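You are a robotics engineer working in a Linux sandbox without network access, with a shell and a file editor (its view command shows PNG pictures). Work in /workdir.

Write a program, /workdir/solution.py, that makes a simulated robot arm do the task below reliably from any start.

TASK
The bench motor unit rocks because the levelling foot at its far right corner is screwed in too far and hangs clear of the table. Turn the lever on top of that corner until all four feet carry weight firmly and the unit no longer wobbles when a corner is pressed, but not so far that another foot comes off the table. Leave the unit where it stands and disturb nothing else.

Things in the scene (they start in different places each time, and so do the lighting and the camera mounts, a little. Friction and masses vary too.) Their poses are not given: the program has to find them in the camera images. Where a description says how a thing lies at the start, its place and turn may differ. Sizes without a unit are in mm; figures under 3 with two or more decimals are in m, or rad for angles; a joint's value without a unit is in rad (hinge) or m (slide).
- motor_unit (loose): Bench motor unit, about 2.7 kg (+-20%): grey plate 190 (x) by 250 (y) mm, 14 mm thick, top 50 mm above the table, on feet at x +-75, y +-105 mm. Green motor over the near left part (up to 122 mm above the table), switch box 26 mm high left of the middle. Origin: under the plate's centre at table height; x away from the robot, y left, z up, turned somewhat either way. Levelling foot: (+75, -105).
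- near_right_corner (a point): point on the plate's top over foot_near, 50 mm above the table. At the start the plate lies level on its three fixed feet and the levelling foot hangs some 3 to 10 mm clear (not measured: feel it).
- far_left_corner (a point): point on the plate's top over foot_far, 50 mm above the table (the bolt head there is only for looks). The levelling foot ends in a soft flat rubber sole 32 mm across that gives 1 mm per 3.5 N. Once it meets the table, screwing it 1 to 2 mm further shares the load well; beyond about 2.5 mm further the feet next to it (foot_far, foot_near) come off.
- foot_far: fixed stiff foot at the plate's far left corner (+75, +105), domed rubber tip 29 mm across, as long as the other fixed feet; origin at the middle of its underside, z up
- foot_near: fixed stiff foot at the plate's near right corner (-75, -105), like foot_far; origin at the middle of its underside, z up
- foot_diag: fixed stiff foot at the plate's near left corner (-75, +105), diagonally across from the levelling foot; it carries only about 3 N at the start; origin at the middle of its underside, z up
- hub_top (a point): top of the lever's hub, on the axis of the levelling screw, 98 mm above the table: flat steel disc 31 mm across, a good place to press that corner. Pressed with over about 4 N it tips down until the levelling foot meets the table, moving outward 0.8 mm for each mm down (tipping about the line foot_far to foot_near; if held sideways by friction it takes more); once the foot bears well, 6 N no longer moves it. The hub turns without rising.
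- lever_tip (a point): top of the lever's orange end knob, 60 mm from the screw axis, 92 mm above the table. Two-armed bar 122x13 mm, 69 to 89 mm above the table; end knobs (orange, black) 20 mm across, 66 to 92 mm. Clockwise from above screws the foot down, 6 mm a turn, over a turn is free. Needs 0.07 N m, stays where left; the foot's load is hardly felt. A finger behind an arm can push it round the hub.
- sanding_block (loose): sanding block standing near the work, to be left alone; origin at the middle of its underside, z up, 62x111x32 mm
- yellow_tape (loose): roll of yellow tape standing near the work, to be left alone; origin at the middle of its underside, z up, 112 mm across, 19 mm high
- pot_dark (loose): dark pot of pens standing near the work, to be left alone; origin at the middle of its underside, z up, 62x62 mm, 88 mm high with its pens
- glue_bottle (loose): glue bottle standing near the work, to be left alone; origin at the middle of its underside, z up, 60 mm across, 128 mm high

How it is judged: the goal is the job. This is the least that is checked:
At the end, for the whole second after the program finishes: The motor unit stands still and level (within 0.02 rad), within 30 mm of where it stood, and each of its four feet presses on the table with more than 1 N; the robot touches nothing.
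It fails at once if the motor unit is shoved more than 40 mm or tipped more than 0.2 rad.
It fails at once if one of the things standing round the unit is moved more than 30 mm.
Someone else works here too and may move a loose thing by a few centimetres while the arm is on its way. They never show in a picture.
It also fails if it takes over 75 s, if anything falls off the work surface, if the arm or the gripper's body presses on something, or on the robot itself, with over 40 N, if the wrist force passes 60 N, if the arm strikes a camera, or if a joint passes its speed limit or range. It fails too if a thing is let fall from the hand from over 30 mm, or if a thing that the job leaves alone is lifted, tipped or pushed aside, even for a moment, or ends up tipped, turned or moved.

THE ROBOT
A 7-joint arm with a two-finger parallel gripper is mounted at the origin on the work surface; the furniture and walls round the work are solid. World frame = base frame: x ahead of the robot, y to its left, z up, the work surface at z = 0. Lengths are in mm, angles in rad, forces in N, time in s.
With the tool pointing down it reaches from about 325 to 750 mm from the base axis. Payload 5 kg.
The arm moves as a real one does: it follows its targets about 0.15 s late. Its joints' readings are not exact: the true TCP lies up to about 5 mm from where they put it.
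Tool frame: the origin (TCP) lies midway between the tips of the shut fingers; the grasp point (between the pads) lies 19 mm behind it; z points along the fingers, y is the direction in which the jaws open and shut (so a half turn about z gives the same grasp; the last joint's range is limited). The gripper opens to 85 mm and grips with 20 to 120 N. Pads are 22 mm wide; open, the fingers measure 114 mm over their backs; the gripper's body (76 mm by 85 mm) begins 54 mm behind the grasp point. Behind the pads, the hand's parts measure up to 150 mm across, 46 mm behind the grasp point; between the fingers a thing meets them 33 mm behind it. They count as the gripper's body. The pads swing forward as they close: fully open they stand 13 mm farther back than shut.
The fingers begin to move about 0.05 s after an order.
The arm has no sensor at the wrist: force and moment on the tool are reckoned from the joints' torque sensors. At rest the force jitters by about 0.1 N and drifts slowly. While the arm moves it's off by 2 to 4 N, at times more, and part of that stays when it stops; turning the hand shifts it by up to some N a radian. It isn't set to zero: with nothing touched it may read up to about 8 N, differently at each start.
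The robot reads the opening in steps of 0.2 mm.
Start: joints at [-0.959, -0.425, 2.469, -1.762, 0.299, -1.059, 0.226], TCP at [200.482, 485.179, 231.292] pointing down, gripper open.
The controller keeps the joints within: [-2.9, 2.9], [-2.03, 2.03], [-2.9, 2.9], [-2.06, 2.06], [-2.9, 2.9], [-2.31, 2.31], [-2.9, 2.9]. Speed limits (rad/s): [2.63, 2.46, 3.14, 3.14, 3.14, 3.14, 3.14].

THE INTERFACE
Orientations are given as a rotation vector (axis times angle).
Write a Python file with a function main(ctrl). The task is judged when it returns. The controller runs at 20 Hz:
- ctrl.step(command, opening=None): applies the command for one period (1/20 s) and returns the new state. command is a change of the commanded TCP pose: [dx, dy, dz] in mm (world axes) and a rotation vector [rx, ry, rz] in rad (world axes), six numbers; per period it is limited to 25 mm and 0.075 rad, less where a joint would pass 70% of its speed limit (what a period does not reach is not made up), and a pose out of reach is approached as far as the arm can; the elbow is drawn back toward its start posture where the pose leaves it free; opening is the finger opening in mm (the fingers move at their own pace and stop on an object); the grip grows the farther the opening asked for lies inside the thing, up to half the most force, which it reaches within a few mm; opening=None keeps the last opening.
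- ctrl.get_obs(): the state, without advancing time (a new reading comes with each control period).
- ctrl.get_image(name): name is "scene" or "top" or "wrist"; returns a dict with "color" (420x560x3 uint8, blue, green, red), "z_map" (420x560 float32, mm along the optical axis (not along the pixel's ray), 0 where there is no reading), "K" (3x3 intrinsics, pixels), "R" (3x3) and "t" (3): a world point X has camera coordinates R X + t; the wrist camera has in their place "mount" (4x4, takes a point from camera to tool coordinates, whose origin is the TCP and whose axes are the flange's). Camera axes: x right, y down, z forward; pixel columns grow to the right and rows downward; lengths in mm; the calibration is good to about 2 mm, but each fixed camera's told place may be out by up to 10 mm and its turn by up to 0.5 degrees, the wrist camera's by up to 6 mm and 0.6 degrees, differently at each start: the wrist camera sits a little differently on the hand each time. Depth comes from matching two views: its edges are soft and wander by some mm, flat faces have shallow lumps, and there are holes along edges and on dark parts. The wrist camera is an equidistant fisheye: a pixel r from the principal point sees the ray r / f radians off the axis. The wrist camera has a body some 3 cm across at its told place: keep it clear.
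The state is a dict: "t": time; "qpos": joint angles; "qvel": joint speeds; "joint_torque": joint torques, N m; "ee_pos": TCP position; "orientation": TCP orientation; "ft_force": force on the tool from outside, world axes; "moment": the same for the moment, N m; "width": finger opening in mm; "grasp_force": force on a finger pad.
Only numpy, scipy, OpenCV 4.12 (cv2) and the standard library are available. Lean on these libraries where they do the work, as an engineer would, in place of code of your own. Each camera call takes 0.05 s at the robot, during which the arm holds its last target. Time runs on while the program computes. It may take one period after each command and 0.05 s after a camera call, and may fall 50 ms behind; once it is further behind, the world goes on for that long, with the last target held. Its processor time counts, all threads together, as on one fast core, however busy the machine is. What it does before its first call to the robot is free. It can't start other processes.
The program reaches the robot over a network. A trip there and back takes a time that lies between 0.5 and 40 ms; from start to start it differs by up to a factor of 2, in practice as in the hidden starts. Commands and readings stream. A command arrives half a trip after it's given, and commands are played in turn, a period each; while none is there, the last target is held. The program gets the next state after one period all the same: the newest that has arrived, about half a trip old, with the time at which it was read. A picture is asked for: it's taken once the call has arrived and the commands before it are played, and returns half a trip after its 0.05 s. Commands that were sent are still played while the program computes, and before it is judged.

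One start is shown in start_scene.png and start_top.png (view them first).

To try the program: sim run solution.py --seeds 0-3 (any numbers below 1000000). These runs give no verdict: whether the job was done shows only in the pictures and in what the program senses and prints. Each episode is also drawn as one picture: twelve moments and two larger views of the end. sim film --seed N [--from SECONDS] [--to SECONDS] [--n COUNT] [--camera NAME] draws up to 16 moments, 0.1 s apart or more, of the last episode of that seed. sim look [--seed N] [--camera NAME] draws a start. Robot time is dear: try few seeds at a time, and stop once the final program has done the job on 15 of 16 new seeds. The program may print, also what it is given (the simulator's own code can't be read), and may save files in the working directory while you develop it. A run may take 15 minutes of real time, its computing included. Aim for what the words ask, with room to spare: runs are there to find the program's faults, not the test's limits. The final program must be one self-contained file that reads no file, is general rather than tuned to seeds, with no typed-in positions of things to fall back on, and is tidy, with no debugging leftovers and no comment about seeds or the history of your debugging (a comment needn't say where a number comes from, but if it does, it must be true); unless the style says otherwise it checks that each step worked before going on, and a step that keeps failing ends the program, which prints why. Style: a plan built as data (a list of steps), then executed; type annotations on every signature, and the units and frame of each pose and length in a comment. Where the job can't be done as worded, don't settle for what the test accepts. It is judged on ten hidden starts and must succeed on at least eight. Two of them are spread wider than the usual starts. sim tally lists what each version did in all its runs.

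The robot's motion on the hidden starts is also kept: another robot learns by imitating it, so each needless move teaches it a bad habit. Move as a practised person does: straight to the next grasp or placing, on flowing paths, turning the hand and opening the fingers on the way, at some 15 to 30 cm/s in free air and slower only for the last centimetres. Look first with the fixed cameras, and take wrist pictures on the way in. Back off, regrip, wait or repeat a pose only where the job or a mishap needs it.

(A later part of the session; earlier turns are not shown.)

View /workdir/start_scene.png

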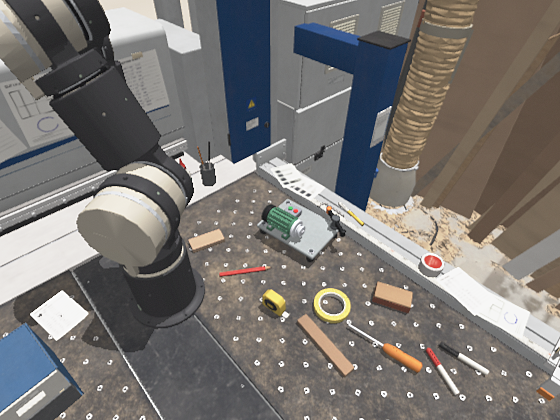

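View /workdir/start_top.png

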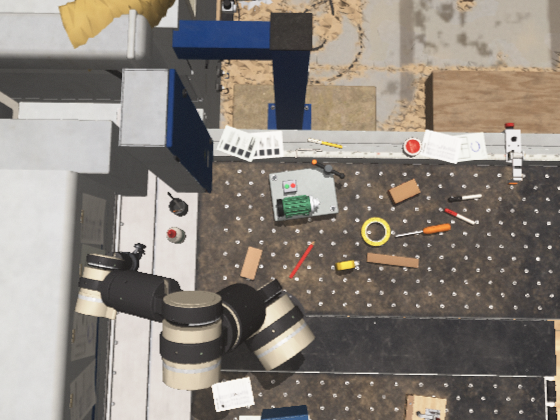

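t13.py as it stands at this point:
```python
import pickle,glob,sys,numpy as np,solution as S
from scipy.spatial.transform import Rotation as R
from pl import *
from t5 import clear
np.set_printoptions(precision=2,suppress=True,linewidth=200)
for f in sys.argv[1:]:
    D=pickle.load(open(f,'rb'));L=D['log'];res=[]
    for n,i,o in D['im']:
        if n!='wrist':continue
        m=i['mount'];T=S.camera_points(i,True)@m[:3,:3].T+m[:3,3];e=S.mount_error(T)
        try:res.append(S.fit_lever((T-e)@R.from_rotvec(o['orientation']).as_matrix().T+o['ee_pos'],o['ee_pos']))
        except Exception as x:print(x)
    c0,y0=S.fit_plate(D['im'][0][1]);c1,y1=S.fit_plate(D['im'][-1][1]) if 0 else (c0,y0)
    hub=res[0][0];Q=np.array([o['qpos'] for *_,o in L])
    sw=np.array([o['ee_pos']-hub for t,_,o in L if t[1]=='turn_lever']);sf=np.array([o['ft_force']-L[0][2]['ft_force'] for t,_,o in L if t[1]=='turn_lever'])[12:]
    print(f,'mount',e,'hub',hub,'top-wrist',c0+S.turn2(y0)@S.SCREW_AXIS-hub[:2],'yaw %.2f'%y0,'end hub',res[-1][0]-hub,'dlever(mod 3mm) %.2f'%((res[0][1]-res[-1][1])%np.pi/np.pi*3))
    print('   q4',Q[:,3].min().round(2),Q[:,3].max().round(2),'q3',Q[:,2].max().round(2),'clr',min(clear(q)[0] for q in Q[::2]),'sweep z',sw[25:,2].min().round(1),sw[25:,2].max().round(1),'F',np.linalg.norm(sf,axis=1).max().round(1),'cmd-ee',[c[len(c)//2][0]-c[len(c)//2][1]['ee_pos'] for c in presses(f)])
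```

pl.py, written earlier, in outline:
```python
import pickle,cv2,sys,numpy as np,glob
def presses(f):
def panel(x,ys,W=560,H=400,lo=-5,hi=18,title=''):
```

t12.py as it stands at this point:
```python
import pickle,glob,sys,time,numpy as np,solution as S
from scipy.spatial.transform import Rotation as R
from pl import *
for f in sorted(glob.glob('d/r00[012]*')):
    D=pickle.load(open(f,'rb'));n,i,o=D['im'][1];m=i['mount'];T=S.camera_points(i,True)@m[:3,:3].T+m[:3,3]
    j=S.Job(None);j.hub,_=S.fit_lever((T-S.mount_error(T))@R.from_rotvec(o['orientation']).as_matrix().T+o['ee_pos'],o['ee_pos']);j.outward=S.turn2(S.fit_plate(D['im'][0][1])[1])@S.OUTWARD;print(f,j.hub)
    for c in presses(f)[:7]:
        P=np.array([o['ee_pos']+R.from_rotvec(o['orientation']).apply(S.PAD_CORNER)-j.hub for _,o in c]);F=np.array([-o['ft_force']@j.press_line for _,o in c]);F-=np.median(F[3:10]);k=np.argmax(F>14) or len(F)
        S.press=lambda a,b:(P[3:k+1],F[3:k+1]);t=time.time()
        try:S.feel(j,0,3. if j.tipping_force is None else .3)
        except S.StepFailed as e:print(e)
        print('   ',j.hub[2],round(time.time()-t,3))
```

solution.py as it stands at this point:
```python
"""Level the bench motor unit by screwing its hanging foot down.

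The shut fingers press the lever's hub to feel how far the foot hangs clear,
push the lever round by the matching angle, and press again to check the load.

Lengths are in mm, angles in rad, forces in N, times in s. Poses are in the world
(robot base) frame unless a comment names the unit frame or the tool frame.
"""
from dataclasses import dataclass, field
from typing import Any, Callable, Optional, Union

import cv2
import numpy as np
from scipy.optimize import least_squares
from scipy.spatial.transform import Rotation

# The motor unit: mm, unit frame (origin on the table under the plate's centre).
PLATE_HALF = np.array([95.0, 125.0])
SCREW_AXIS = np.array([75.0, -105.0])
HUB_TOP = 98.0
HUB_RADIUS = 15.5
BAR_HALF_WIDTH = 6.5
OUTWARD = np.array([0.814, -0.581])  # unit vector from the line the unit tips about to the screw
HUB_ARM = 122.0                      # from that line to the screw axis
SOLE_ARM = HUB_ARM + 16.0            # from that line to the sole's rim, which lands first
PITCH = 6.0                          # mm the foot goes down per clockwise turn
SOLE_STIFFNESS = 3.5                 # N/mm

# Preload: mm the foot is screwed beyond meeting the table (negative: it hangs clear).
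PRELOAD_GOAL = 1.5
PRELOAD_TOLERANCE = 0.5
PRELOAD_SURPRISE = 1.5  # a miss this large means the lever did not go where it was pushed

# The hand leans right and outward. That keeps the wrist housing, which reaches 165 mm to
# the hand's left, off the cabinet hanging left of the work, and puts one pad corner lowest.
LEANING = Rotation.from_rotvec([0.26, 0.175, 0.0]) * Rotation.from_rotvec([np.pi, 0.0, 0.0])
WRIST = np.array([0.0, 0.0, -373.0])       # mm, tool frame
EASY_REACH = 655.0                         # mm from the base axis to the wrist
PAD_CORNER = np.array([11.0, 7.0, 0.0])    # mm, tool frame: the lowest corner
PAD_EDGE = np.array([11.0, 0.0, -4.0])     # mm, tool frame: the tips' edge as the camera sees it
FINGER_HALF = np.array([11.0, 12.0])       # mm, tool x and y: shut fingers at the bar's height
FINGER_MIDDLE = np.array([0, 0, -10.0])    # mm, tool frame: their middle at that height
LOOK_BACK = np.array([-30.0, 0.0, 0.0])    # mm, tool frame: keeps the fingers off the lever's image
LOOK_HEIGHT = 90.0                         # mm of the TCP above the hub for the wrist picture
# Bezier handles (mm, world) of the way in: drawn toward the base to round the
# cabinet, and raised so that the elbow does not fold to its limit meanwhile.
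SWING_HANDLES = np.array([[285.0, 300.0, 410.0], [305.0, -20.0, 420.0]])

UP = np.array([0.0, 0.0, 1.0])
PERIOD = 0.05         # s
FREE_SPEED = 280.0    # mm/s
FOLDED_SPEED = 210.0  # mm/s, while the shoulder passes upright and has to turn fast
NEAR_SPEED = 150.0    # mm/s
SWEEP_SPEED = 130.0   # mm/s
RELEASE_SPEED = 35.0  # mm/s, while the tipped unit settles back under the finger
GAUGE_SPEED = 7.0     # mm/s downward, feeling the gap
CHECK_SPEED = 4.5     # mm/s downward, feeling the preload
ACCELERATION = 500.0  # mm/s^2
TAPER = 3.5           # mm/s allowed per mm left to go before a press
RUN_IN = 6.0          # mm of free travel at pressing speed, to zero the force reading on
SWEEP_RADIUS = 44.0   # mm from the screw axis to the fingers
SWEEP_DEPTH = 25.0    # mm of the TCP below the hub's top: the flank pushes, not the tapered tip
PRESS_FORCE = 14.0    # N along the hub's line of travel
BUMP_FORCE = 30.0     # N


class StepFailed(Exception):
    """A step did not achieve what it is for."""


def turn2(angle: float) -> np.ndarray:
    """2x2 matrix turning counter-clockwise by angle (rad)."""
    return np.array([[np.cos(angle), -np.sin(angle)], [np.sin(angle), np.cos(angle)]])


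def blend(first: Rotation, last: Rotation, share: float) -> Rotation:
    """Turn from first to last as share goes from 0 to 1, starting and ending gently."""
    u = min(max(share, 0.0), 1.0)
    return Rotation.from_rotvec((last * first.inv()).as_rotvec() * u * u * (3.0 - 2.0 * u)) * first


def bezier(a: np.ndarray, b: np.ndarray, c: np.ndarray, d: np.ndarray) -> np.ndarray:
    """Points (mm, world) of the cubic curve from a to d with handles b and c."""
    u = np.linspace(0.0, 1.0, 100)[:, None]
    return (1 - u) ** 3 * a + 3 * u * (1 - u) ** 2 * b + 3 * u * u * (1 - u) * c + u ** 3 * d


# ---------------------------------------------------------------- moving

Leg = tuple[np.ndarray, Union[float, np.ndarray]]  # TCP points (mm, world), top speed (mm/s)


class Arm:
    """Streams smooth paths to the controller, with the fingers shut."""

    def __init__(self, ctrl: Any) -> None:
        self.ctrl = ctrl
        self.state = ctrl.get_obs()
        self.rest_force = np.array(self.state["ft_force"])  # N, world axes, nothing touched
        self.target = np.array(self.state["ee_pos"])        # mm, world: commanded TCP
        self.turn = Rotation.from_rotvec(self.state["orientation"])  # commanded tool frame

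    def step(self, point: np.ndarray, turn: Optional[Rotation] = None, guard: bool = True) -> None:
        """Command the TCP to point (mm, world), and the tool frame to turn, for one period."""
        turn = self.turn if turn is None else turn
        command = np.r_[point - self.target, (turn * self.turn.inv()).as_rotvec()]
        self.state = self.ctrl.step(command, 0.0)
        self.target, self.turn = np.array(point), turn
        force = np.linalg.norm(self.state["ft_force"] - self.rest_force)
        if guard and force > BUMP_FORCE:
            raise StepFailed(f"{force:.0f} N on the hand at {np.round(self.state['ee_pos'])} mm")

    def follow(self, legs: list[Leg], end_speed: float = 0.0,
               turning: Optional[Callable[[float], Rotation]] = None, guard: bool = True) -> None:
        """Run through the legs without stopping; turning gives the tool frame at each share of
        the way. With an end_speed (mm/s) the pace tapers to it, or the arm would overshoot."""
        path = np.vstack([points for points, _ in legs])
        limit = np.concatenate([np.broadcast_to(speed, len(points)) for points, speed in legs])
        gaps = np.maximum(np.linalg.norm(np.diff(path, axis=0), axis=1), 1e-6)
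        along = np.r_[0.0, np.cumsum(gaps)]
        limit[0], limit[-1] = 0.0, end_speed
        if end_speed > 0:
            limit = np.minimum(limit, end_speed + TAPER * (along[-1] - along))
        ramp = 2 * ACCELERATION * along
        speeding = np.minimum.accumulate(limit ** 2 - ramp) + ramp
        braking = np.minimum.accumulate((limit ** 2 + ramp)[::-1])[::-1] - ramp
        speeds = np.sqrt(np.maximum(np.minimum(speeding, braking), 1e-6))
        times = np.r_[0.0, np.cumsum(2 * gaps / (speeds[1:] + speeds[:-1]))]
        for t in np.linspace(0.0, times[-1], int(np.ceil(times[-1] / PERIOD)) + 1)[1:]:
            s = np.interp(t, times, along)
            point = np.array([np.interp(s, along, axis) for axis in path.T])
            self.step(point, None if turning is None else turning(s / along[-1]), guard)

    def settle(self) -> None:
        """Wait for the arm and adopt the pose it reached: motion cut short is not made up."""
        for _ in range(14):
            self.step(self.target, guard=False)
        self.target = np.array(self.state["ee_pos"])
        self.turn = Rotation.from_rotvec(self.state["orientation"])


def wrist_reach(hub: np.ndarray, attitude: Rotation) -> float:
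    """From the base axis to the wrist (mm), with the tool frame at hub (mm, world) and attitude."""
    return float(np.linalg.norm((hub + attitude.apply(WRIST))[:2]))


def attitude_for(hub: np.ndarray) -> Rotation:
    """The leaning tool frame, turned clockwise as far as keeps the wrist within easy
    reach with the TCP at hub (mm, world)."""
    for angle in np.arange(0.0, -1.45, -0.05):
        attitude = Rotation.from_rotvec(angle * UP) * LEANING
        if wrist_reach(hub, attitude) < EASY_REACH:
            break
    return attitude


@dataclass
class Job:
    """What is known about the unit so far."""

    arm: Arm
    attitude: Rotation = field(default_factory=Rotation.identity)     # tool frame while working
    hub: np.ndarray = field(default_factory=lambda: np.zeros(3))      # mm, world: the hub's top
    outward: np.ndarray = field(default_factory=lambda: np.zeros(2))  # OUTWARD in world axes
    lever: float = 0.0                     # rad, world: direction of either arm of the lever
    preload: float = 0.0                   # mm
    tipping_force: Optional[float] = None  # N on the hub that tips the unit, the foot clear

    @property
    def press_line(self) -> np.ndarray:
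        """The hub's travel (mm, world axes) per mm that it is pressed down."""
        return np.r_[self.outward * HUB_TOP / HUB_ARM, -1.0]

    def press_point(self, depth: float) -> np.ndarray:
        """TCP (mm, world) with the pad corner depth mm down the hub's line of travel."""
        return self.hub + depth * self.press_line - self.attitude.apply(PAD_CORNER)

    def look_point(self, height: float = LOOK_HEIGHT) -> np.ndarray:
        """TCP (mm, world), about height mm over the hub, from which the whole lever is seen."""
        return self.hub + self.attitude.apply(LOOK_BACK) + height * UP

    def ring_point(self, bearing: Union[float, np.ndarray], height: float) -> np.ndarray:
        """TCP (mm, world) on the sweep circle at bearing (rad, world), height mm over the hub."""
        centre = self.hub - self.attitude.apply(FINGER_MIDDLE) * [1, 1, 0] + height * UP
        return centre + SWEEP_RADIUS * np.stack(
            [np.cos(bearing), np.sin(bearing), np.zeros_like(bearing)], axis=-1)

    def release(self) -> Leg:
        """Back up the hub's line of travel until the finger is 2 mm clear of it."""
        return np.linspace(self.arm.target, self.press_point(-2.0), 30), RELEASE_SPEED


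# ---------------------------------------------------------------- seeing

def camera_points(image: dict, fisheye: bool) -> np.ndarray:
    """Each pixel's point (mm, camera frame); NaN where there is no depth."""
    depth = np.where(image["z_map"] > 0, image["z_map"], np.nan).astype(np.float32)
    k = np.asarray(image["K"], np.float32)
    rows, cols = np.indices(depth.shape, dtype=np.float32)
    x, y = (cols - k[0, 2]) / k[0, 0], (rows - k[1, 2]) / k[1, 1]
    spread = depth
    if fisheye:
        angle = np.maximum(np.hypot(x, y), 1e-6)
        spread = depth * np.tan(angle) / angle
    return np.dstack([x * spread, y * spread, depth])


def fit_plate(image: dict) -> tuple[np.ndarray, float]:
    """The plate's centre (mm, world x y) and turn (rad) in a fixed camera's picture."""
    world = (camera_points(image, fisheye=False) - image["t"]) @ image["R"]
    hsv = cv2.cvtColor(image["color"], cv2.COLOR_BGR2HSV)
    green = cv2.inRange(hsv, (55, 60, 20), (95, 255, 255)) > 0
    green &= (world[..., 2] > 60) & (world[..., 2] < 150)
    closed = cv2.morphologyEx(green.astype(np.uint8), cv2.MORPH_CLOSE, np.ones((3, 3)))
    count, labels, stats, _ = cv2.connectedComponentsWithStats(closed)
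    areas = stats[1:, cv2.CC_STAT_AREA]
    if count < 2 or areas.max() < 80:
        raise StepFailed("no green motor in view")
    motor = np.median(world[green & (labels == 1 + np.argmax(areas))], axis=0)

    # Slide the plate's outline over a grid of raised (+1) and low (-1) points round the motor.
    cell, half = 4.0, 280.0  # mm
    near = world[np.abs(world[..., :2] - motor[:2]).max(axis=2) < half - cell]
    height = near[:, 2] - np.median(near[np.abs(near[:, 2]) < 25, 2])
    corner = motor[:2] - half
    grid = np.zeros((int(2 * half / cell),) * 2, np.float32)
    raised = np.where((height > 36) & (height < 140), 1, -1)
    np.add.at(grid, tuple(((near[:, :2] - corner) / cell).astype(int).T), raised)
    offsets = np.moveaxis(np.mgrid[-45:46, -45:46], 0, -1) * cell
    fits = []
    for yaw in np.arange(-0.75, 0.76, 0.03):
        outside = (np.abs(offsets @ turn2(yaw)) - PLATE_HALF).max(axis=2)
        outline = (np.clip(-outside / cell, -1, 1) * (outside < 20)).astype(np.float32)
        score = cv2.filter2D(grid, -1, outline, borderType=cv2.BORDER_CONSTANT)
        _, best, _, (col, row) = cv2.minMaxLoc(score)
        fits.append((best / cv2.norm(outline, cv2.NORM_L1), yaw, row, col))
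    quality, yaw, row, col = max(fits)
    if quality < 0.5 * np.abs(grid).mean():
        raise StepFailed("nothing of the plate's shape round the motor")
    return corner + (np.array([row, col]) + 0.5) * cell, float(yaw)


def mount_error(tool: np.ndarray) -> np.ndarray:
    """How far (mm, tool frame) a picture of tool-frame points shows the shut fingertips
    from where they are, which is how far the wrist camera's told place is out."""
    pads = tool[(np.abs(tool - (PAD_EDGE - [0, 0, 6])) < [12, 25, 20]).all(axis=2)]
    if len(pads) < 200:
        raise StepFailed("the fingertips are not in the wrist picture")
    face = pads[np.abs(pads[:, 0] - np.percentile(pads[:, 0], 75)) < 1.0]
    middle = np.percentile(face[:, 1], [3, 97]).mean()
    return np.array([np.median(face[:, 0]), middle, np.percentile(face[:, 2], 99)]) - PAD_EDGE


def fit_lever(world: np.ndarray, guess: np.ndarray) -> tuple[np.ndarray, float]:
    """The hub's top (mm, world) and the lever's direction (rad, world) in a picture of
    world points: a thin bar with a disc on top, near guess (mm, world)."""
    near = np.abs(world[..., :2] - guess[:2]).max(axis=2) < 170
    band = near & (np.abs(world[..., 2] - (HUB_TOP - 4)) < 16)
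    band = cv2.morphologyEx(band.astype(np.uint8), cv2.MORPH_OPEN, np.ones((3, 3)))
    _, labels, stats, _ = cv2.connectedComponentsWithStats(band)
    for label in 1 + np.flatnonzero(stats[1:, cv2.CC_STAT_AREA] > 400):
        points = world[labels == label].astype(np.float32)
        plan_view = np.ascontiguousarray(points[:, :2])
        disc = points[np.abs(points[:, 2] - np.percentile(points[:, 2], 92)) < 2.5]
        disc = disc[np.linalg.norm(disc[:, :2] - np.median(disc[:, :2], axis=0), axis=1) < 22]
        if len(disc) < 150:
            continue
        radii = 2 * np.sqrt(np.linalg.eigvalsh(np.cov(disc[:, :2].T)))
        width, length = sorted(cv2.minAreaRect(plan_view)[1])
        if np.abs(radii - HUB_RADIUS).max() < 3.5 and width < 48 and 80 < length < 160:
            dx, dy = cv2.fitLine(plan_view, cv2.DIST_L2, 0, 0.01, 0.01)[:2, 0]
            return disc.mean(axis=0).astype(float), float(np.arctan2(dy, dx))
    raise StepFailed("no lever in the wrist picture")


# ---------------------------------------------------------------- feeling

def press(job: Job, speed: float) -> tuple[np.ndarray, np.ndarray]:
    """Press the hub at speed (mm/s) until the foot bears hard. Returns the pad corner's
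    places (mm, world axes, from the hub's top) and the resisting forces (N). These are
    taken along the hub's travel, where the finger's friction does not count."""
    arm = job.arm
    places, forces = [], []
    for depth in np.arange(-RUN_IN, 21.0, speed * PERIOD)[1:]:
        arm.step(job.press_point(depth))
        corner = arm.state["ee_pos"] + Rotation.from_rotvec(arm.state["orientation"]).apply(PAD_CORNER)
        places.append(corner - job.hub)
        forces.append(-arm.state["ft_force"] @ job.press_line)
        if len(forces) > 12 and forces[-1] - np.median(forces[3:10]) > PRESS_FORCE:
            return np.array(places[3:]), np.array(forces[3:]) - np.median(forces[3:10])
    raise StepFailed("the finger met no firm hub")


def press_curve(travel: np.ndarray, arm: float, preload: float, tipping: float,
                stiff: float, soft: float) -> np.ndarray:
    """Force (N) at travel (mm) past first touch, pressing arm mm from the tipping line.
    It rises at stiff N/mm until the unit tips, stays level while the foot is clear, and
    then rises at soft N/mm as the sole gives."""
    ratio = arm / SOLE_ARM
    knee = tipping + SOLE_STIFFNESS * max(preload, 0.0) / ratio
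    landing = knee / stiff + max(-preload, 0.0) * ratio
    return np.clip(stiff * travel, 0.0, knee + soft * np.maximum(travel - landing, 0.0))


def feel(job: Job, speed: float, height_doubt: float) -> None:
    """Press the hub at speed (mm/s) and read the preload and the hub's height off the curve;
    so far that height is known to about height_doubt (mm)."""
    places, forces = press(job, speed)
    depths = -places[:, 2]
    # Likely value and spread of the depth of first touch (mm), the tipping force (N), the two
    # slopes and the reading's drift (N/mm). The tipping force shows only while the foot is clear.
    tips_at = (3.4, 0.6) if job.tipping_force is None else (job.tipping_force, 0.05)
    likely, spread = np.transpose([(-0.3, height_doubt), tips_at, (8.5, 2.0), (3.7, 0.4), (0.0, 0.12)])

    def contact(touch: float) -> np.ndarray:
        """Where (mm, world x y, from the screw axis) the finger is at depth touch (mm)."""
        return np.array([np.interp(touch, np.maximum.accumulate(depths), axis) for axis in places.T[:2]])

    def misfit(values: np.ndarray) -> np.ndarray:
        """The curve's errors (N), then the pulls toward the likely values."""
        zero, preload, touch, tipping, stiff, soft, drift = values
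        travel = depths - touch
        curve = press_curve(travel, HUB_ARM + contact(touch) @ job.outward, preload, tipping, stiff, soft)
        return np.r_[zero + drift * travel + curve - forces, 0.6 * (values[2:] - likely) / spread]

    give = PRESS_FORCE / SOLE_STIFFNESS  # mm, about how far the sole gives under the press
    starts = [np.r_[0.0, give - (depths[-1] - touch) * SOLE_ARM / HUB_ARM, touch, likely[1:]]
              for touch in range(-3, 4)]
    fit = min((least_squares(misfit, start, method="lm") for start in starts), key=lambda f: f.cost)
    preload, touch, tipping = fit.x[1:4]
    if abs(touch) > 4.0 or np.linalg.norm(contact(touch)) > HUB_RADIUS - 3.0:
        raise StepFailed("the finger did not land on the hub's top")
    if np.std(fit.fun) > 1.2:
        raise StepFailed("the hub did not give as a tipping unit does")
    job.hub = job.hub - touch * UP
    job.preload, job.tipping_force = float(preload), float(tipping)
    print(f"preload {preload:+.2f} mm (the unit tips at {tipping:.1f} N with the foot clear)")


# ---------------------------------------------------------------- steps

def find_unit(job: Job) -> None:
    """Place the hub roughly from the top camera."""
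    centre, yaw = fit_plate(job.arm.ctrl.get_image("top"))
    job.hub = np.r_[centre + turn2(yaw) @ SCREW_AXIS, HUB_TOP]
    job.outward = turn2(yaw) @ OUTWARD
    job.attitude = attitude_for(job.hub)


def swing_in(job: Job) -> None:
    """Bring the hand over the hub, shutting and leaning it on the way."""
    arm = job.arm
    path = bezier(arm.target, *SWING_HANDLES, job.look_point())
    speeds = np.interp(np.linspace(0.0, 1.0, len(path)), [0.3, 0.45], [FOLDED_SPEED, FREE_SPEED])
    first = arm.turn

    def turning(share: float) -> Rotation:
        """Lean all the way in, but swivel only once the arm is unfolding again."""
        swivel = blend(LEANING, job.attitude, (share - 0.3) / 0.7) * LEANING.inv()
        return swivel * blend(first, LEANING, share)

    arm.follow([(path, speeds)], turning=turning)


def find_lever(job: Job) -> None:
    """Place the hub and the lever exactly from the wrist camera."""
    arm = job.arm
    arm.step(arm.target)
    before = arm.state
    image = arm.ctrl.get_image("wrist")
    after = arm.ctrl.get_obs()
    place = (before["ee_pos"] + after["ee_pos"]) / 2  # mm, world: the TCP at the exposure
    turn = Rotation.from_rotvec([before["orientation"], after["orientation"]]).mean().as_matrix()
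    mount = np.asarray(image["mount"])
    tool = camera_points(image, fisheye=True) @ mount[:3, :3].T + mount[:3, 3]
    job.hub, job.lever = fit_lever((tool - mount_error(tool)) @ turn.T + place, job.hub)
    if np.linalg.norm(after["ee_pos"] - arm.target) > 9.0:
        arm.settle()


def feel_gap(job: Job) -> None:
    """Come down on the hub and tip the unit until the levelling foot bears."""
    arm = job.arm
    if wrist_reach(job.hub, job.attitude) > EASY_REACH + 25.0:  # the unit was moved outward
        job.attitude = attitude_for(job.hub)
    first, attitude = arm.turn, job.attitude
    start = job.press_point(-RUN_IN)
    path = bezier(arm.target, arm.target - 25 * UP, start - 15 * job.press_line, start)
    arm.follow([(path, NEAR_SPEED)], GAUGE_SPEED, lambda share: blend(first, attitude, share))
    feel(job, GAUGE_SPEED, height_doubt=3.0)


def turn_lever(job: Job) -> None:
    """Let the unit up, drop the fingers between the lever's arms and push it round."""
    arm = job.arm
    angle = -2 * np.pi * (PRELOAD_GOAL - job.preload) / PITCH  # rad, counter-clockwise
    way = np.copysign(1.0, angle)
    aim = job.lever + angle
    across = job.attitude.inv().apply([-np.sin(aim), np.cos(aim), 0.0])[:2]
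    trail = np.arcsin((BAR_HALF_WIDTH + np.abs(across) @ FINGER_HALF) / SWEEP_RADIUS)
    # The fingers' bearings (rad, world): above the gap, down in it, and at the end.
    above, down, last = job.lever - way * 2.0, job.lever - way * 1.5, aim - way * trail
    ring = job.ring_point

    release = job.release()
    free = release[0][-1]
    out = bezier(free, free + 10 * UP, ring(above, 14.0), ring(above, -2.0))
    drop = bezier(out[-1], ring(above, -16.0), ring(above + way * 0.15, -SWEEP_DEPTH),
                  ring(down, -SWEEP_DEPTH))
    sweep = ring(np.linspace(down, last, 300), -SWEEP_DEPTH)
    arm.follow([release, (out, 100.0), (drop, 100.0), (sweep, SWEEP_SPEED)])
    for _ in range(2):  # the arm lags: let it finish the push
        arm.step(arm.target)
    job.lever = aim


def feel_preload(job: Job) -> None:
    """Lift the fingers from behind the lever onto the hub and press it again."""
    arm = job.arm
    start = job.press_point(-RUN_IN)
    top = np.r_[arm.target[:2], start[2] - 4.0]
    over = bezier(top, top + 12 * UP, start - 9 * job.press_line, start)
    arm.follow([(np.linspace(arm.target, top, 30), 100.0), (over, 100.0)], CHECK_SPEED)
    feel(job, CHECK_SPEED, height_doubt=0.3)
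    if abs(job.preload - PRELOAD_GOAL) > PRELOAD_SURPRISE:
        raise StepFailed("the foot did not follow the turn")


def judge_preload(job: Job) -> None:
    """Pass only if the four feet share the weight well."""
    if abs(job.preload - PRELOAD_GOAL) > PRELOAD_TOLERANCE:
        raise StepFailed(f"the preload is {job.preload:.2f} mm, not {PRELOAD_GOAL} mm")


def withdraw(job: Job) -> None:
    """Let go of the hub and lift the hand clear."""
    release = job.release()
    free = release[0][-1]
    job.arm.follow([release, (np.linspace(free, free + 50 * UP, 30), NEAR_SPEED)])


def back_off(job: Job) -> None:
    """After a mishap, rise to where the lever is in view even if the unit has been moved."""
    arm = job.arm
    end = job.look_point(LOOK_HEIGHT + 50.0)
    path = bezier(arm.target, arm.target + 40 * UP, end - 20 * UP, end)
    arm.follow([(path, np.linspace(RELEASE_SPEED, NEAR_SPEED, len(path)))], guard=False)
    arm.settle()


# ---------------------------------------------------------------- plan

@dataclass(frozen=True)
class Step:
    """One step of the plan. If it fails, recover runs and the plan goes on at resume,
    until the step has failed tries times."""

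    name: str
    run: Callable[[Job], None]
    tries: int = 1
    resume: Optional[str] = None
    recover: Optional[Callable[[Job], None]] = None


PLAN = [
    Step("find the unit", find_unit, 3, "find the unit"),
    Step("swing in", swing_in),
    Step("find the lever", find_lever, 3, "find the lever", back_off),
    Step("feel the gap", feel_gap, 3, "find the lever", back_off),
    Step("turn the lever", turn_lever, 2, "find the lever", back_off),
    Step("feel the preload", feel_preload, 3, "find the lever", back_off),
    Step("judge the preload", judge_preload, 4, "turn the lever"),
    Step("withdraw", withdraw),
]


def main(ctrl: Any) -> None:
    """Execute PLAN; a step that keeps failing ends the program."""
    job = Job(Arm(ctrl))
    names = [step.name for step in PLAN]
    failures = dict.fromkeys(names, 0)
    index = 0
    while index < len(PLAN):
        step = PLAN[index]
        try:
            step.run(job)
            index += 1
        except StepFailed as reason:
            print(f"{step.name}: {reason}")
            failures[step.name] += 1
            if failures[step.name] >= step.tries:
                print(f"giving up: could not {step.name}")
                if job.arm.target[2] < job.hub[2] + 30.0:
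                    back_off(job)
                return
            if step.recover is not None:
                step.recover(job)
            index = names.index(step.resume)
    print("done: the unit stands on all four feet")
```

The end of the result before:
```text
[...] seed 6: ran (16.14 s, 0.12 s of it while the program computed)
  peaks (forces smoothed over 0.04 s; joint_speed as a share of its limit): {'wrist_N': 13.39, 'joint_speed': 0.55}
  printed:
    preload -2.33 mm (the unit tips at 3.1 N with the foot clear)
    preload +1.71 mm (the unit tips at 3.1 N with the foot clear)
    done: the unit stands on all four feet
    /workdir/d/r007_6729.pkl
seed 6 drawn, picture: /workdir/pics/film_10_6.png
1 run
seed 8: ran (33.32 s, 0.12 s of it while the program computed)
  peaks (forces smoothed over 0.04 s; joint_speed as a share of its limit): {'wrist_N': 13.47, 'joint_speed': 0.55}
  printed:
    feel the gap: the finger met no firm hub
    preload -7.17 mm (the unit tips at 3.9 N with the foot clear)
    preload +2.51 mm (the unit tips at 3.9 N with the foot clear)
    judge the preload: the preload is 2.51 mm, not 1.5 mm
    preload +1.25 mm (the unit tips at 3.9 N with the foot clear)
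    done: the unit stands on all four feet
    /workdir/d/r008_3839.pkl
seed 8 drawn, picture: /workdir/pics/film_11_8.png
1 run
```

```bash
cd /workdir; python3 - <<'E'
s=open('solution.py').read()
s=s.replace("PRESS_FORCE = 14.0 ","PRESS_FORCE = 15.5 ")
s=s.replace('''    job.hub = job.hub - touch * UP
''','''    # A knee beyond the press's force is not seen: the foot is at least this far in.
    preload = min(preload, (PRESS_FORCE - tipping) / SOLE_STIFFNESS * HUB_ARM / SOLE_ARM)
    job.hub = job.hub - touch * UP
''')
s=s.replace("np.arange(-RUN_IN, 21.0, speed * PERIOD)","np.arange(-RUN_IN, PRESS_DEPTH, speed * PERIOD)").replace("BUMP_FORCE = 30.0","PRESS_DEPTH = 21.0    # mm below the hub's top at which a press is given up\nBUMP_FORCE = 30.0")
open('solution.py','w').write(s)
E
cat > t16.py <<'E'
import pickle,sys,numpy as np
np.set_printoptions(precision=0,suppress=True,linewidth=250)
for f in sys.argv[1:]:
  L=pickle.load(open(f,'rb'))['log'];F=np.array([o['ft_force'] for t,p,o in L if t[1] in('turn_lever','main') and t[0]!='find_lever'][12:]);F-=np.median(F,0)
  print(f,'xy max',np.linalg.norm(F[:,:2],axis=1).max().round(1),F[:,2])
E
python3 t16.py d/r007* d/r008*; cat solution.py wrap.txt > dev.py;  sim run dev.py --seeds 10-13 | grep -v drawn; python3 t16.py d/r009* d/r01[0-2]*; python3 t13.py d/r009* d/r01[0-2]*
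```

```text
d/r007_6729.pkl xy max 6.9 [ 0.  1.  0.  0.  1.  0.  1. -1. -1.  0.  0.  0.  0.  0.  0. -1. -0.  0. -1.  1.  0. -0.  0. -0. -1. -0. -2.  0. -1. -1. -2. -1. -1.  1. -0. -0. -0. -0. -0. -1. -1. -1. -1.  1.  2.  2.  1. -0.  0.  1.  1.]
d/r008_3839.pkl xy max 6.8 [-1. -0.  0. -1. -1. -0. -1.  0.  1.  0.  1. -0.  0. -1. -0. -1.  0. -1. -1. -0. -1. -0.  0. -1. -1. -1.  1.  0.  1.  0. -1. -1. -2. -0.  0.  1.  2.  1.  1.  0.  1.  0.  1.  1.  1. -1. -1. -0. -0. -0. -1. -1.  0.  0. -1. -1. -1. -0. -1. -2.  0. -0.
  0. -0.  0.  1. -0. -0.  0.  0.  1.  1.  0.  1.  2.  2.  2.  2.  2.  2.  1.  1. -0. -1. -1. -1. -1. -2. -1. -2. -1. -1.  0.  0.  0. -1. -0. -0. 10. 11. 11. 10. 10.  2. -0. -1. -0. -1. -1. -0. -1.  1.  2.  1.  1.  0.  0. -0. -1. -0.  0. -0. -0. -0.
 -0. -1. -0. -0.  1.  0.  1.  1.  1.  1.  1.  1.  1.  2.  2.]
seed 10: ran (18.34 s, 0.13 s of it while the program computed)
  peaks (forces smoothed over 0.04 s; joint_speed as a share of its limit): {'wrist_N': 14.73, 'joint_speed': 0.55}
  printed:
    preload -5.51 mm (the unit tips at 3.6 N with the foot clear)
    preload +1.38 mm (the unit tips at 3.6 N with the foot clear)
    done: the unit stands on all four feet
    /workdir/d/r009_16020.pkl
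seed 11: ran (25.72 s, 0.12 s of it while the program computed)
  peaks (forces smoothed over 0.04 s; joint_speed as a share of its limit): {'wrist_N': 14.95, 'joint_speed': 0.55}
  printed:
    preload -8.38 mm (the unit tips at 3.2 N with the foot clear)
    preload +2.84 mm (the unit tips at 3.2 N with the foot clear)
    judge the preload: the preload is 2.84 mm, not 1.5 mm
    preload +1.46 mm (the unit tips at 3.2 N with the foot clear)
    done: the unit stands on all four feet
    /workdir/d/r012_23385.pkl
seed 12: ran (18.44 s, 0.13 s of it while the program computed)
  peaks (forces smoothed over 0.04 s; joint_speed as a share of its limit): {'wrist_N': 14.55, 'joint_speed': 0.55}
  printed:
    preload -6.25 mm (the unit tips at 2.7 N with the foot clear)
    preload +1.91 mm (the unit tips at 2.7 N with the foot clear)
    done: the unit stands on all four feet
    /workdir/d/r010_27095.pkl
seed 13: ran (25.6 s, 0.13 s of it while the program computed)
  peaks (forces smoothed over 0.04 s; joint_speed as a share of its limit): {'wrist_N': 14.2, 'joint_speed': 0.54}
  printed:
    preload -8.10 mm (the unit tips at 4.7 N with the foot clear)
    preload +2.20 mm (the unit tips at 4.7 N with the foot clear)
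    judge the preload: the preload is 2.20 mm, not 1.5 mm
    preload +1.01 mm (the unit tips at 4.7 N with the foot clear)
    done: the unit stands on all four feet
    /workdir/d/r011_20633.pkl
4 run
d/r009_16020.pkl xy max 7.1 [ 1.  0.  1.  1.  1.  2.  2.  0.  1.  0. -0.  1.  1.  1.  1.  1. -0. -1. -1. -2. -2. -2. -0. -1. -2. -1. -2. -0. -0. -1. -0. -0. -0.  0.  0. -0. -1. -1. -0.  0. -0.  0. -1. -1. -1. -1.  0. -0.  1.  3.  1.  1.  1.  2.  1.  1.  2. -0.  1.  2.  2.  1.
  3.  3.  1.  1.  3. -0. -0. -1. -0.  0. -2. -2. -1. -0. -0. -1.]
d/r010_27095.pkl xy max 7.0 [-1. -1. -1. -1. -1.  0. -1. -1.  0.  1.  1.  1.  1.  0.  0. -0.  0.  1.  1.  1.  1.  1.  1.  1. -0. -1.  0.  0. -0.  0. -0. -0.  0. -1. -1. -0. -1. -1. -1. -1. -1. -1. -2. -1.  0. -0. -1.  0. -0. -0.  0. -0.  1.  1.  1. -0. -0. -0. -1.  1.  1.  0.
  1.  2.  1.  2.  3.  2.  2.  1.  1.  1.  3. -1.  0.  0. -1. -1. -2. -2. -1. -2. -1.]
d/r011_20633.pkl xy max 8.0 [-0. -1. -1. -0. -0. -0.  0.  1.  0.  0. -0.  1. -0. -1. -0.  0. -1. -1.  0.  0.  0.  0.  0.  0. -0.  0.  0. -0.  0. -1. -1. -0. -1. -1. -1. -2.  0. -0.  0. -1.  1. -1. -1. -0. -2. -1. -0.  0.  1.  0.  0. -0.  0.  1.  2.  1.  1.  1.  1.  2.  1.  0.
  1.  2.  0.  1.  1.  0. -0. -0. -1. -2. -0. -1. -1. -0. -0. -0. -1. -0. -0. -1.  0. -0. -0.  1.  2.  2.  1.  1.  2.  1.  0.  0.  1.  1.  0.  1.  2.  2. 11. 12. 12. 12. 14. 12.  2. -1. -1. -0.  0.  1.  0.  1.  1. -0.  0. -1.  0. -0.  1. -0.  0. -0.
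  0. -1. -0. -1. -0.  1. -1. -0. -1. -0. -1. -1. -0. -2. -1. -3. -3. -2. -2.]
d/r012_23385.pkl xy max 8.7 [-2. -1. -1. -1. -1. -0. -0.  0.  1.  1.  0.  1.  1.  1.  0. -1. -0. -0.  1.  0.  1. -1.  1.  1. -0.  1. -0.  2.  3.  2.  2.  1.  1. -0.  0.  0. -0. -0.  0.  0.  0. -0.  1.  0.  2. -0. -0. -2. -1. -1. -0. -0. -1. -1. -1. -1. -1. -1. -1.  0.  0.  1.
 -0. -1.  0.  1.  0.  0.  0. -0.  0. -1.  0.  1.  1. -0.  0.  2. -0.  1.  2.  1.  1. -0. -0.  1. -0. -1. -0. -1. -1. -2. -2. -2. -2. -1. -2. -1. -2. 11. 12. 12. 11. 12. 10. -1. -2. -2. -1. -0.  0.  1. -0. -1. -1. -0. -0. -0.  1.  0. -1.  0. -2. -1.
 -1. -0. -1.  0.  1.  0.  2.  1.  2.  1. -0.  1.  0. -0.  1.  3.  2.  2.]
d/r009_16020.pkl mount [-4.69 -4.08  0.4 ] hub [ 542.15 -221.13   97.76] top-wrist [-3.52 16.07] yaw -0.27 end hub [-1.54  3.08  3.52] dlever(mod 3mm) 1.04
   q4 -2.0 -1.31 q3 2.82 clr 70 sweep z -26.6 -11.0 F 6.7 cmd-ee [array([ 0.56, -1.11, -1.33]), array([-0.  , -0.98, -1.08])]
d/r010_27095.pkl mount [ 0.62 -0.7  -4.44] hub [551.66 -33.24  98.13] top-wrist [ 5.23 41.48] yaw -0.09 end hub [-1.61  1.05  4.26] dlever(mod 3mm) 1.79
   q4 -1.97 -1.49 q3 2.78 clr 60 sweep z -27.1 -14.1 F 8.4 cmd-ee [array([ 0.82, -1.08, -1.33]), array([ 0.19, -0.96, -1.07])]
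d/r011_20633.pkl mount [-1.22  2.63 -4.08] hub [570.47 -40.71  99.2 ] top-wrist [12.62 48.34] yaw -0.03 end hub [-2.38  1.05  3.02] dlever(mod 3mm) 2.99
   q4 -1.97 -1.39 q3 2.77 clr 58 sweep z -26.2 14.1 F 15.5 cmd-ee [array([ 0.73, -0.96, -1.26]), array([ 0.39, -0.53, -0.83]), array([ 0.39, -0.54, -0.83])]
d/r012_23385.pkl mount [-5.86  1.28  0.44] hub [ 552.8  -232.82   98.52] top-wrist [-13.37   6.11] yaw -0.12 end hub [-0.41  2.87  3.83] dlever(mod 3mm) 2.63
   q4 -2.01 -1.29 q3 2.83 clr 71 sweep z -27.6 12.3 F 15.8 cmd-ee [array([ 0.77, -1.22, -1.35]), array([ 0.06, -0.91, -1.1 ]), array([ 0.36, -0.61, -0.89])]
```

```bash
cd /workdir; python3 - <<'E'
import glob,pickle,numpy as np,solution as S
from scipy.spatial.transform import Rotation as R
from pl import *
ims=[]
for f in sorted(glob.glob('d/r01[012]*')):
    for c in presses(f):
        P=np.array([p for p,_ in c]);m=(P[-1]-P[0]);m/=-m[2]
        F=np.array([o['ft_force'] for _,o in c]);M=np.array([o['moment'] for _,o in c]);z=-np.array([o['ee_pos'][2] for _,o in c])
        F-=np.median(F[4:9],0);M-=np.median(M[4:9],0)
        ims.append(panel(z,[-F@m,F[:,2],-F[:,:2]@m[:2]/.8,10*M[:,0],10*M[:,1]],W=600,title=f))
    while len(ims)%3:ims.append(ims[-1]*0)
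sheet(ims)
E
```

View /workdir/pics/z.png

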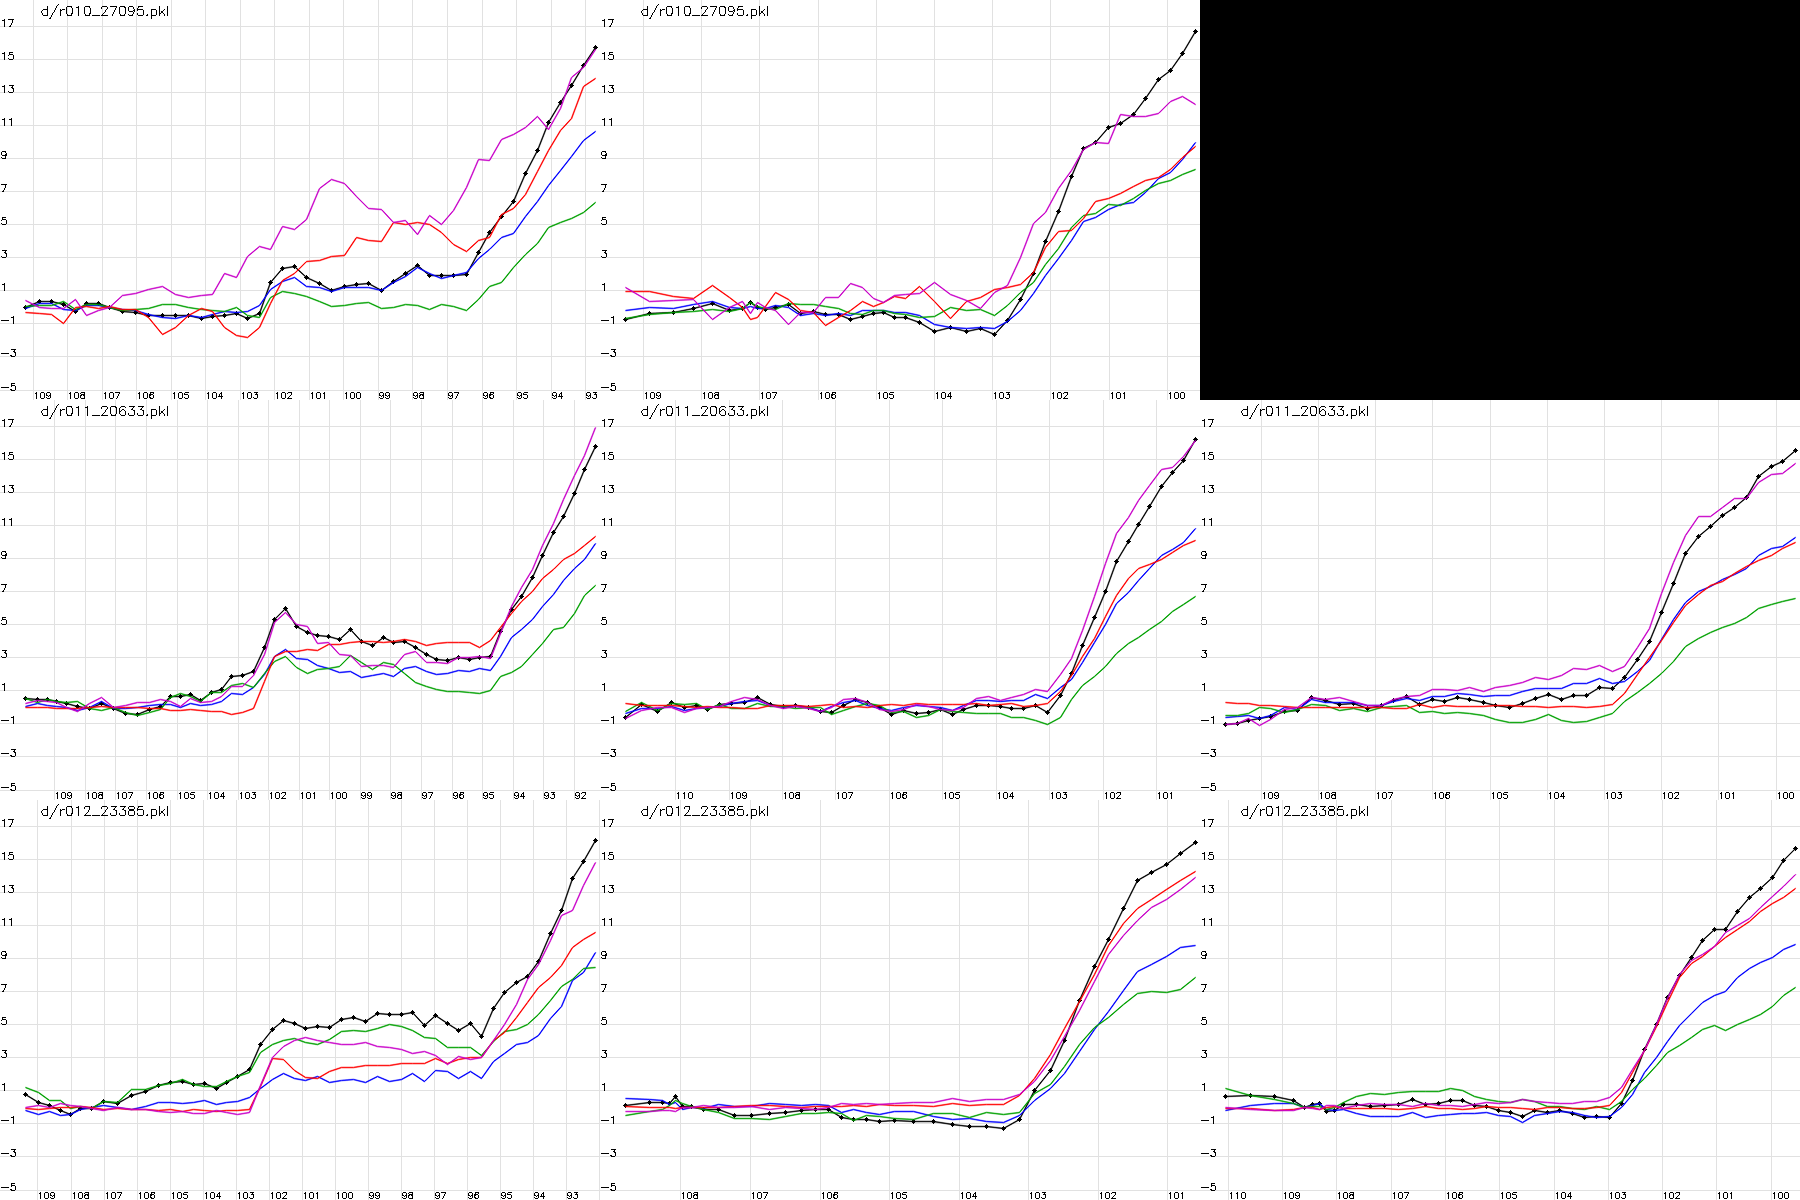

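```bash
cd /workdir; cat > t17.py <<'E'
import pickle,glob,numpy as np,solution as S
from scipy.spatial.transform import Rotation as R
from pl import *
out=[]
for f in sorted(glob.glob('d/r*')):
    if 'r002' in f or 'r000' in f or 'r001' in f:continue
    D=pickle.load(open(f,'rb'));W=[x for x in D['im'] if x[0]=='wrist'];res=[]
    for n,i,o in (W[-2],W[-1]):
        m=i['mount'];T=S.camera_points(i,True)@m[:3,:3].T+m[:3,3]
        res.append(S.fit_lever((T-S.mount_error(T))@R.from_rotvec(o['orientation']).as_matrix().T+o['ee_pos'],o['ee_pos']))
    hub=res[0][0];ow=S.turn2(S.fit_plate(D['im'][0][1])[1])@S.OUTWARD;Pr=presses(f)
    if 'r008' in f:Pr=Pr[1:]
    pr=[(np.array([o['ee_pos']+R.from_rotvec(o['orientation']).apply(S.PAD_CORNER) for _,o in c]),np.array([o['ft_force'] for _,o in c]),np.array([o['moment'] for _,o in c])) for c in Pr]
    out.append((f,hub,ow,pr,(res[0][1]-res[1][1])%np.pi/np.pi*3))
pickle.dump(out,open('d/set.pk','wb'))
for k in (0,1):
  X=[]
  for f,hub,ow,pr,d in out:
    P,F,M=pr[k];q=-F@np.r_[ow*.803,-1];X.append(q[3:][P[3:,2]>hub[2]+1.8])
  print([round(np.mean(np.concatenate([(x[l:]-x[:-l])**2 for x in X if len(x)>l])),3) for l in (1,2,3,4,6,8,10,12)])
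E
python3 t17.py
cat > t18.py <<'E'
import pickle,numpy as np,sys,importlib,io,contextlib
def score(S,show=True):
  e=[]
  for f,hub,ow,pr,d in pickle.load(open('d/set.pk','rb')):
    j=S.Job(None);j.hub=hub.copy();j.outward=ow;a=[];tp=[]
    for k,(P,F,M) in enumerate(pr):
        q=-F@j.press_line;S.press=lambda *_:(P[3:]-j.hub,q[3:]-np.median(q[3:10]))
        with contextlib.redirect_stdout(io.StringIO()):S.feel(j,0,.3 if k else 3.)
        a.append(j.preload);tp.append(j.hub[2]-hub[2])
    turn=d+3*np.round((a[-1]-a[0]-d)/3);e.append((a[0],a[0]+turn-a[-1]))
    if show:print(f,np.round(a,2),'tip %.1f'%j.tipping_force,np.round(tp,2),'turn %.2f pred %.2f  diff %.2f'%(turn,a[0]+turn,e[-1][1]))
  e=np.array(e);return e[:,1].mean().round(2),e[:,1].std().round(2),np.polyfit(*e.T,1).round(3)
if __name__=='__main__':
  import solution as S;print(score(S))
E
python3 t18.py
```

```text
[np.float64(0.1), np.float64(0.174), np.float64(0.262), np.float64(0.364), np.float64(0.534), np.float64(0.659), np.float64(0.601), np.float64(0.282)]
[np.float64(0.071), np.float64(0.131), np.float64(0.193), np.float64(0.238), np.float64(0.332), np.float64(0.39), np.float64(0.429), np.float64(0.469)]
d/r003_7254.pkl [-2.14  1.54] tip 2.9 [0.51 1.05] turn 3.70 pred 1.56  diff 0.03
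d/r004_47064.pkl [-4.77  1.19] tip 3.8 [0.07 0.53] turn 6.22 pred 1.45  diff 0.26
d/r005_9636.pkl [-6.6   1.74] tip 4.6 [0.75 1.07] turn 7.95 pred 1.36  diff -0.38
d/r006_336.pkl [-8.5   1.65] tip 3.6 [1.01 1.36] turn 9.85 pred 1.35  diff -0.29
d/r007_6729.pkl [-2.38  1.67] tip 3.1 [0.76 1.16] turn 3.76 pred 1.38  diff -0.29
d/r008_3839.pkl [-7.17  2.51  1.25] tip 3.9 [0.3  1.13 0.93] turn 9.00 pred 1.83  diff 0.58
d/r009_16020.pkl [-5.64  1.35] tip 3.6 [1.31 1.61] turn 7.04 pred 1.40  diff 0.05
d/r010_27095.pkl [-6.36  1.88] tip 2.7 [0.55 0.87] turn 7.79 pred 1.43  diff -0.45
d/r011_20633.pkl [-8.78  2.07  1.13] tip 4.2 [ 0.16  0.05 -0.12] turn 8.99 pred 0.22  diff -0.91
d/r012_23385.pkl [-8.56  2.78  1.43] tip 3.2 [0.34 0.89 0.66] turn 8.63 pred 0.07  diff -1.35
(np.float64(-0.28), np.float64(0.53), array([0.107, 0.379]))
```

```bash
cd /workdir; python3 - <<'E'
s=open('solution.py').read()
a=s.index('def feel(job');b=s.index('# ---------------------------------------------------------------- steps')
s=s[:a]+'''def feel(job: Job, speed: float, height_doubt: float) -> None:
    """Press the hub at speed (mm/s) and read the preload and the hub's height off the curve;
    so far that height is known to about height_doubt (mm)."""
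    places, forces = press(job, speed)
    depths = np.maximum.accumulate(-places[:, 2])
    # The reading jitters and wanders, so its changes over a few periods count, not its level.
    ticks = np.arange(len(forces))
    noise = FORCE_JITTER ** 2 * np.eye(len(forces)) + FORCE_WANDER ** 2 * np.minimum.outer(ticks, ticks)
    whiten = np.linalg.inv(np.linalg.cholesky(noise + BUMP_FORCE ** 2))
    # Likely value and spread of the depth of first touch (mm), of the tipping force (N), which
    # shows only while the foot is clear, and of the two slopes (N/mm).
    tips_at = (3.3, 0.5) if job.tipping_force is None else (job.tipping_force, 0.02)
    likely, spread = np.transpose([(-0.3, height_doubt), tips_at, (8.0, 2.0), (3.8, 0.4)])

    def contact(touch: float) -> np.ndarray:
        """Where (mm, world x y, from the screw axis) the finger is at depth touch (mm)."""
        return np.array([np.interp(touch, depths, axis) for axis in places.T[:2]])

    def misfit(values: np.ndarray) -> np.ndarray:
        """The curve's errors, then the departures from the likely values, in standard deviations."""
        preload, touch, tipping, stiff, soft = values
        arm = HUB_ARM + contact(touch) @ job.outward
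        curve = press_curve(depths - touch, arm, preload, tipping, stiff, soft)
        return np.r_[whiten @ (curve - forces), (values[1:] - likely) / spread]

    # The curve has corners, so start from the best few of a coarse grid.
    give = PRESS_FORCE / SOLE_STIFFNESS  # mm, about how far the sole gives under the press
    starts = [np.r_[give + more - (depths[-1] - touch) * SOLE_ARM / HUB_ARM, touch, likely[1:]]
              for touch in np.arange(-4.5, 4.6, 0.25) for more in np.arange(-1.5, 1.6, 0.5)]
    starts.sort(key=lambda start: np.sum(misfit(start) ** 2))
    fit = min((least_squares(misfit, start, method="lm") for start in starts[:4]), key=lambda f: f.cost)
    preload, touch, tipping = fit.x[:3]
    if abs(touch) > 4.0 or np.linalg.norm(contact(touch)) > HUB_RADIUS - 3.0:
        raise StepFailed("the finger did not land on the hub's top")
    if np.std(fit.fun) > 2.5:
        raise StepFailed("the hub did not give as a tipping unit does")
    # A knee beyond the press's force is not seen: the foot is at least this far in.
    preload = min(preload, (PRESS_FORCE - tipping) / SOLE_STIFFNESS * HUB_ARM / SOLE_ARM)
    job.hub = job.hub - touch * UP
    job.preload, job.tipping_force = float(preload), float(tipping)
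    print(f"preload {preload:+.2f} mm (the unit tips at {tipping:.1f} N with the foot clear)")


'''+s[b:]
s=s.replace("BUMP_FORCE = 30.0     # N\n","BUMP_FORCE = 30.0     # N\nFORCE_JITTER = 0.15   # N, of one reading during a press\nFORCE_WANDER = 0.27   # N, of the reading's zero from one period to the next\n")
open('solution.py','w').write(s)
open('dbg.py','w').write(s.replace("    preload, touch, tipping = fit.x[:3]\n","    preload, touch, tipping = fit.x[:3]\n    import sys;print('      ',fit.x.round(2),np.std(fit.fun).round(2),contact(touch).round(1),file=sys.stderr)\n"))
E
python3 -u -c "
import t18,dbg as S;print(t18.score(S))
import solution as S
for j in (.1,.2,.3,.45):S.FORCE_JITTER=j;print(j,t18.score(S,False))"; python3 t12.py
```

```text
d/r003_7254.pkl [-2.31  1.43] tip 3.0 [0.73 1.12] turn 3.70 pred 1.40  diff -0.03
d/r004_47064.pkl [-4.46  0.95] tip 3.7 [0.16 0.35] turn 6.22 pred 1.76  diff 0.81
d/r005_9636.pkl [-6.23  1.63] tip 4.2 [0.78 1.06] turn 7.95 pred 1.72  diff 0.09
d/r006_336.pkl [-8.38  1.18] tip 2.9 [0.97 1.18] turn 9.85 pred 1.48  diff 0.29
d/r007_6729.pkl [-2.28  1.57] tip 3.2 [0.76 1.23] turn 3.76 pred 1.48  diff -0.09
d/r008_3839.pkl [-7.2   2.62  1.4 ] tip 3.1 [0.23 1.17 0.88] turn 9.00 pred 1.81  diff 0.41
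d/r009_16020.pkl [-5.53  1.58] tip 3.1 [1.23 1.78] turn 7.04 pred 1.51  diff -0.08
d/r010_27095.pkl [-6.38  2.  ] tip 3.0 [0.55 1.01] turn 7.79 pred 1.41  diff -0.59
d/r011_20633.pkl [-8.17  1.66  1.37] tip 3.3 [-0.56  0.03 -0.14] turn 8.99 pred 0.82  diff -0.55
d/r012_23385.pkl [-7.57  2.91  1.6 ] tip 2.9 [0.28 0.98 0.7 ] turn 8.63 pred 1.06  diff -0.53
(np.float64(-0.03), np.float64(0.43), array([0.042, 0.217]))
0.1 (np.float64(-0.05), np.float64(0.45), array([0.057, 0.283]))
0.2 (np.float64(-0.04), np.float64(0.41), array([0.04 , 0.195]))
0.3 (np.float64(-0.1), np.float64(0.34), array([0.038, 0.118]))
0.45 (np.float64(-0.1), np.float64(0.34), array([0.039, 0.126]))
d/r000_645.pkl [572.13586426   3.61156225  98.0146637 ]
preload -6.68 mm (the unit tips at 3.1 N with the foot clear)
    98.73551930596044 0.014
preload +1.66 mm (the unit tips at 3.1 N with the foot clear)
    99.16500673597926 0.015
d/r001_2260.pkl [ 568.16027832 -277.13955688   99.20875549]
preload -2.78 mm (the unit tips at 3.3 N with the foot clear)
    99.39663886899727 0.013
preload +1.30 mm (the unit tips at 3.3 N with the foot clear)
    99.65862762536358 0.014
d/r002_15105.pkl [573.44580078 -84.02404022  97.7365799 ]
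preload -7.90 mm (the unit tips at 3.3 N with the foot clear)
    98.82580356117886 0.03
preload -1.76 mm (the unit tips at 3.3 N with the foot clear)
    99.16294911904534 0.041
preload -0.28 mm (the unit tips at 3.3 N with the foot clear)
    99.11345699974777 0.015
preload +0.99 mm (the unit tips at 3.3 N with the foot clear)
    99.1567052586645 0.014
preload +2.01 mm (the unit tips at 3.3 N with the foot clear)
    99.41875252729417 0.013
preload +2.49 mm (the unit tips at 3.3 N with the foot clear)
    99.59839925131357 0.013
preload +2.79 mm (the unit tips at 3.3 N with the foot clear)
    99.59421051404398 0.013
       [-2.31 -0.73  2.96  8.    3.91] 0.84 [-1.8  2.7]
       [ 1.43 -0.39  2.96  7.65  3.86] 0.85 [-1.6  2.5]
       [-4.46 -0.16  3.72  5.3   3.6 ] 0.98 [-2.2  1.6]
       [ 0.95 -0.19  3.72  7.85  3.69] 0.78 [-2.2  1.6]
       [-6.23 -0.78  4.17  5.34  3.82] 0.98 [-2.4  1.8]
       [ 1.63 -0.28  4.17  8.75  3.85] 0.76 [-2.   1.5]
       [-8.38 -0.97  2.89  8.01  3.58] 0.8 [-1.8  2. ]
       [ 1.18 -0.21  2.89  7.56  4.06] 0.84 [-1.3  1.6]
       [-2.28 -0.76  3.2   8.    3.87] 0.74 [-1.7  2.7]
       [ 1.57 -0.46  3.2   7.47  3.81] 0.76 [-1.6  2.5]
       [-7.2  -0.23  3.11  8.    3.88] 1.05 [-0.3  0.1]
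       [ 2.62 -0.94  3.11  8.28  3.8 ] 0.73 [-0.8  0.3]
       [1.4  0.29 3.11 7.58 3.58] 0.74 [ 0.  -0.1]
       [-5.53 -1.23  3.07  8.01  3.9 ] 0.85 [-1.9  3.2]
       [ 1.58 -0.55  3.07  6.75  3.64] 0.79 [-1.5  2.8]
       [-6.38 -0.55  3.    8.    3.71] 0.82 [-2.1  1.4]
       [ 2.   -0.46  3.    7.96  3.74] 0.82 [-2.1  1.4]
       [-8.17  0.56  3.29  7.99  3.72] 0.98 [-1.4  1.1]
       [ 1.66 -0.59  3.29  7.69  4.18] 0.67 [-0.8  0.6]
       [1.37 0.17 3.29 7.04 3.5 ] 0.85 [-1.4  1. ]
       [-7.57 -0.28  2.92  7.98  3.49] 1.09 [-1.3  2.6]
       [ 2.91 -0.7   2.92  8.47  3.55] 0.74 [-1.5  2.8]
       [1.6  0.28 2.92 7.22 3.62] 0.68 [-1.   2.3]
```

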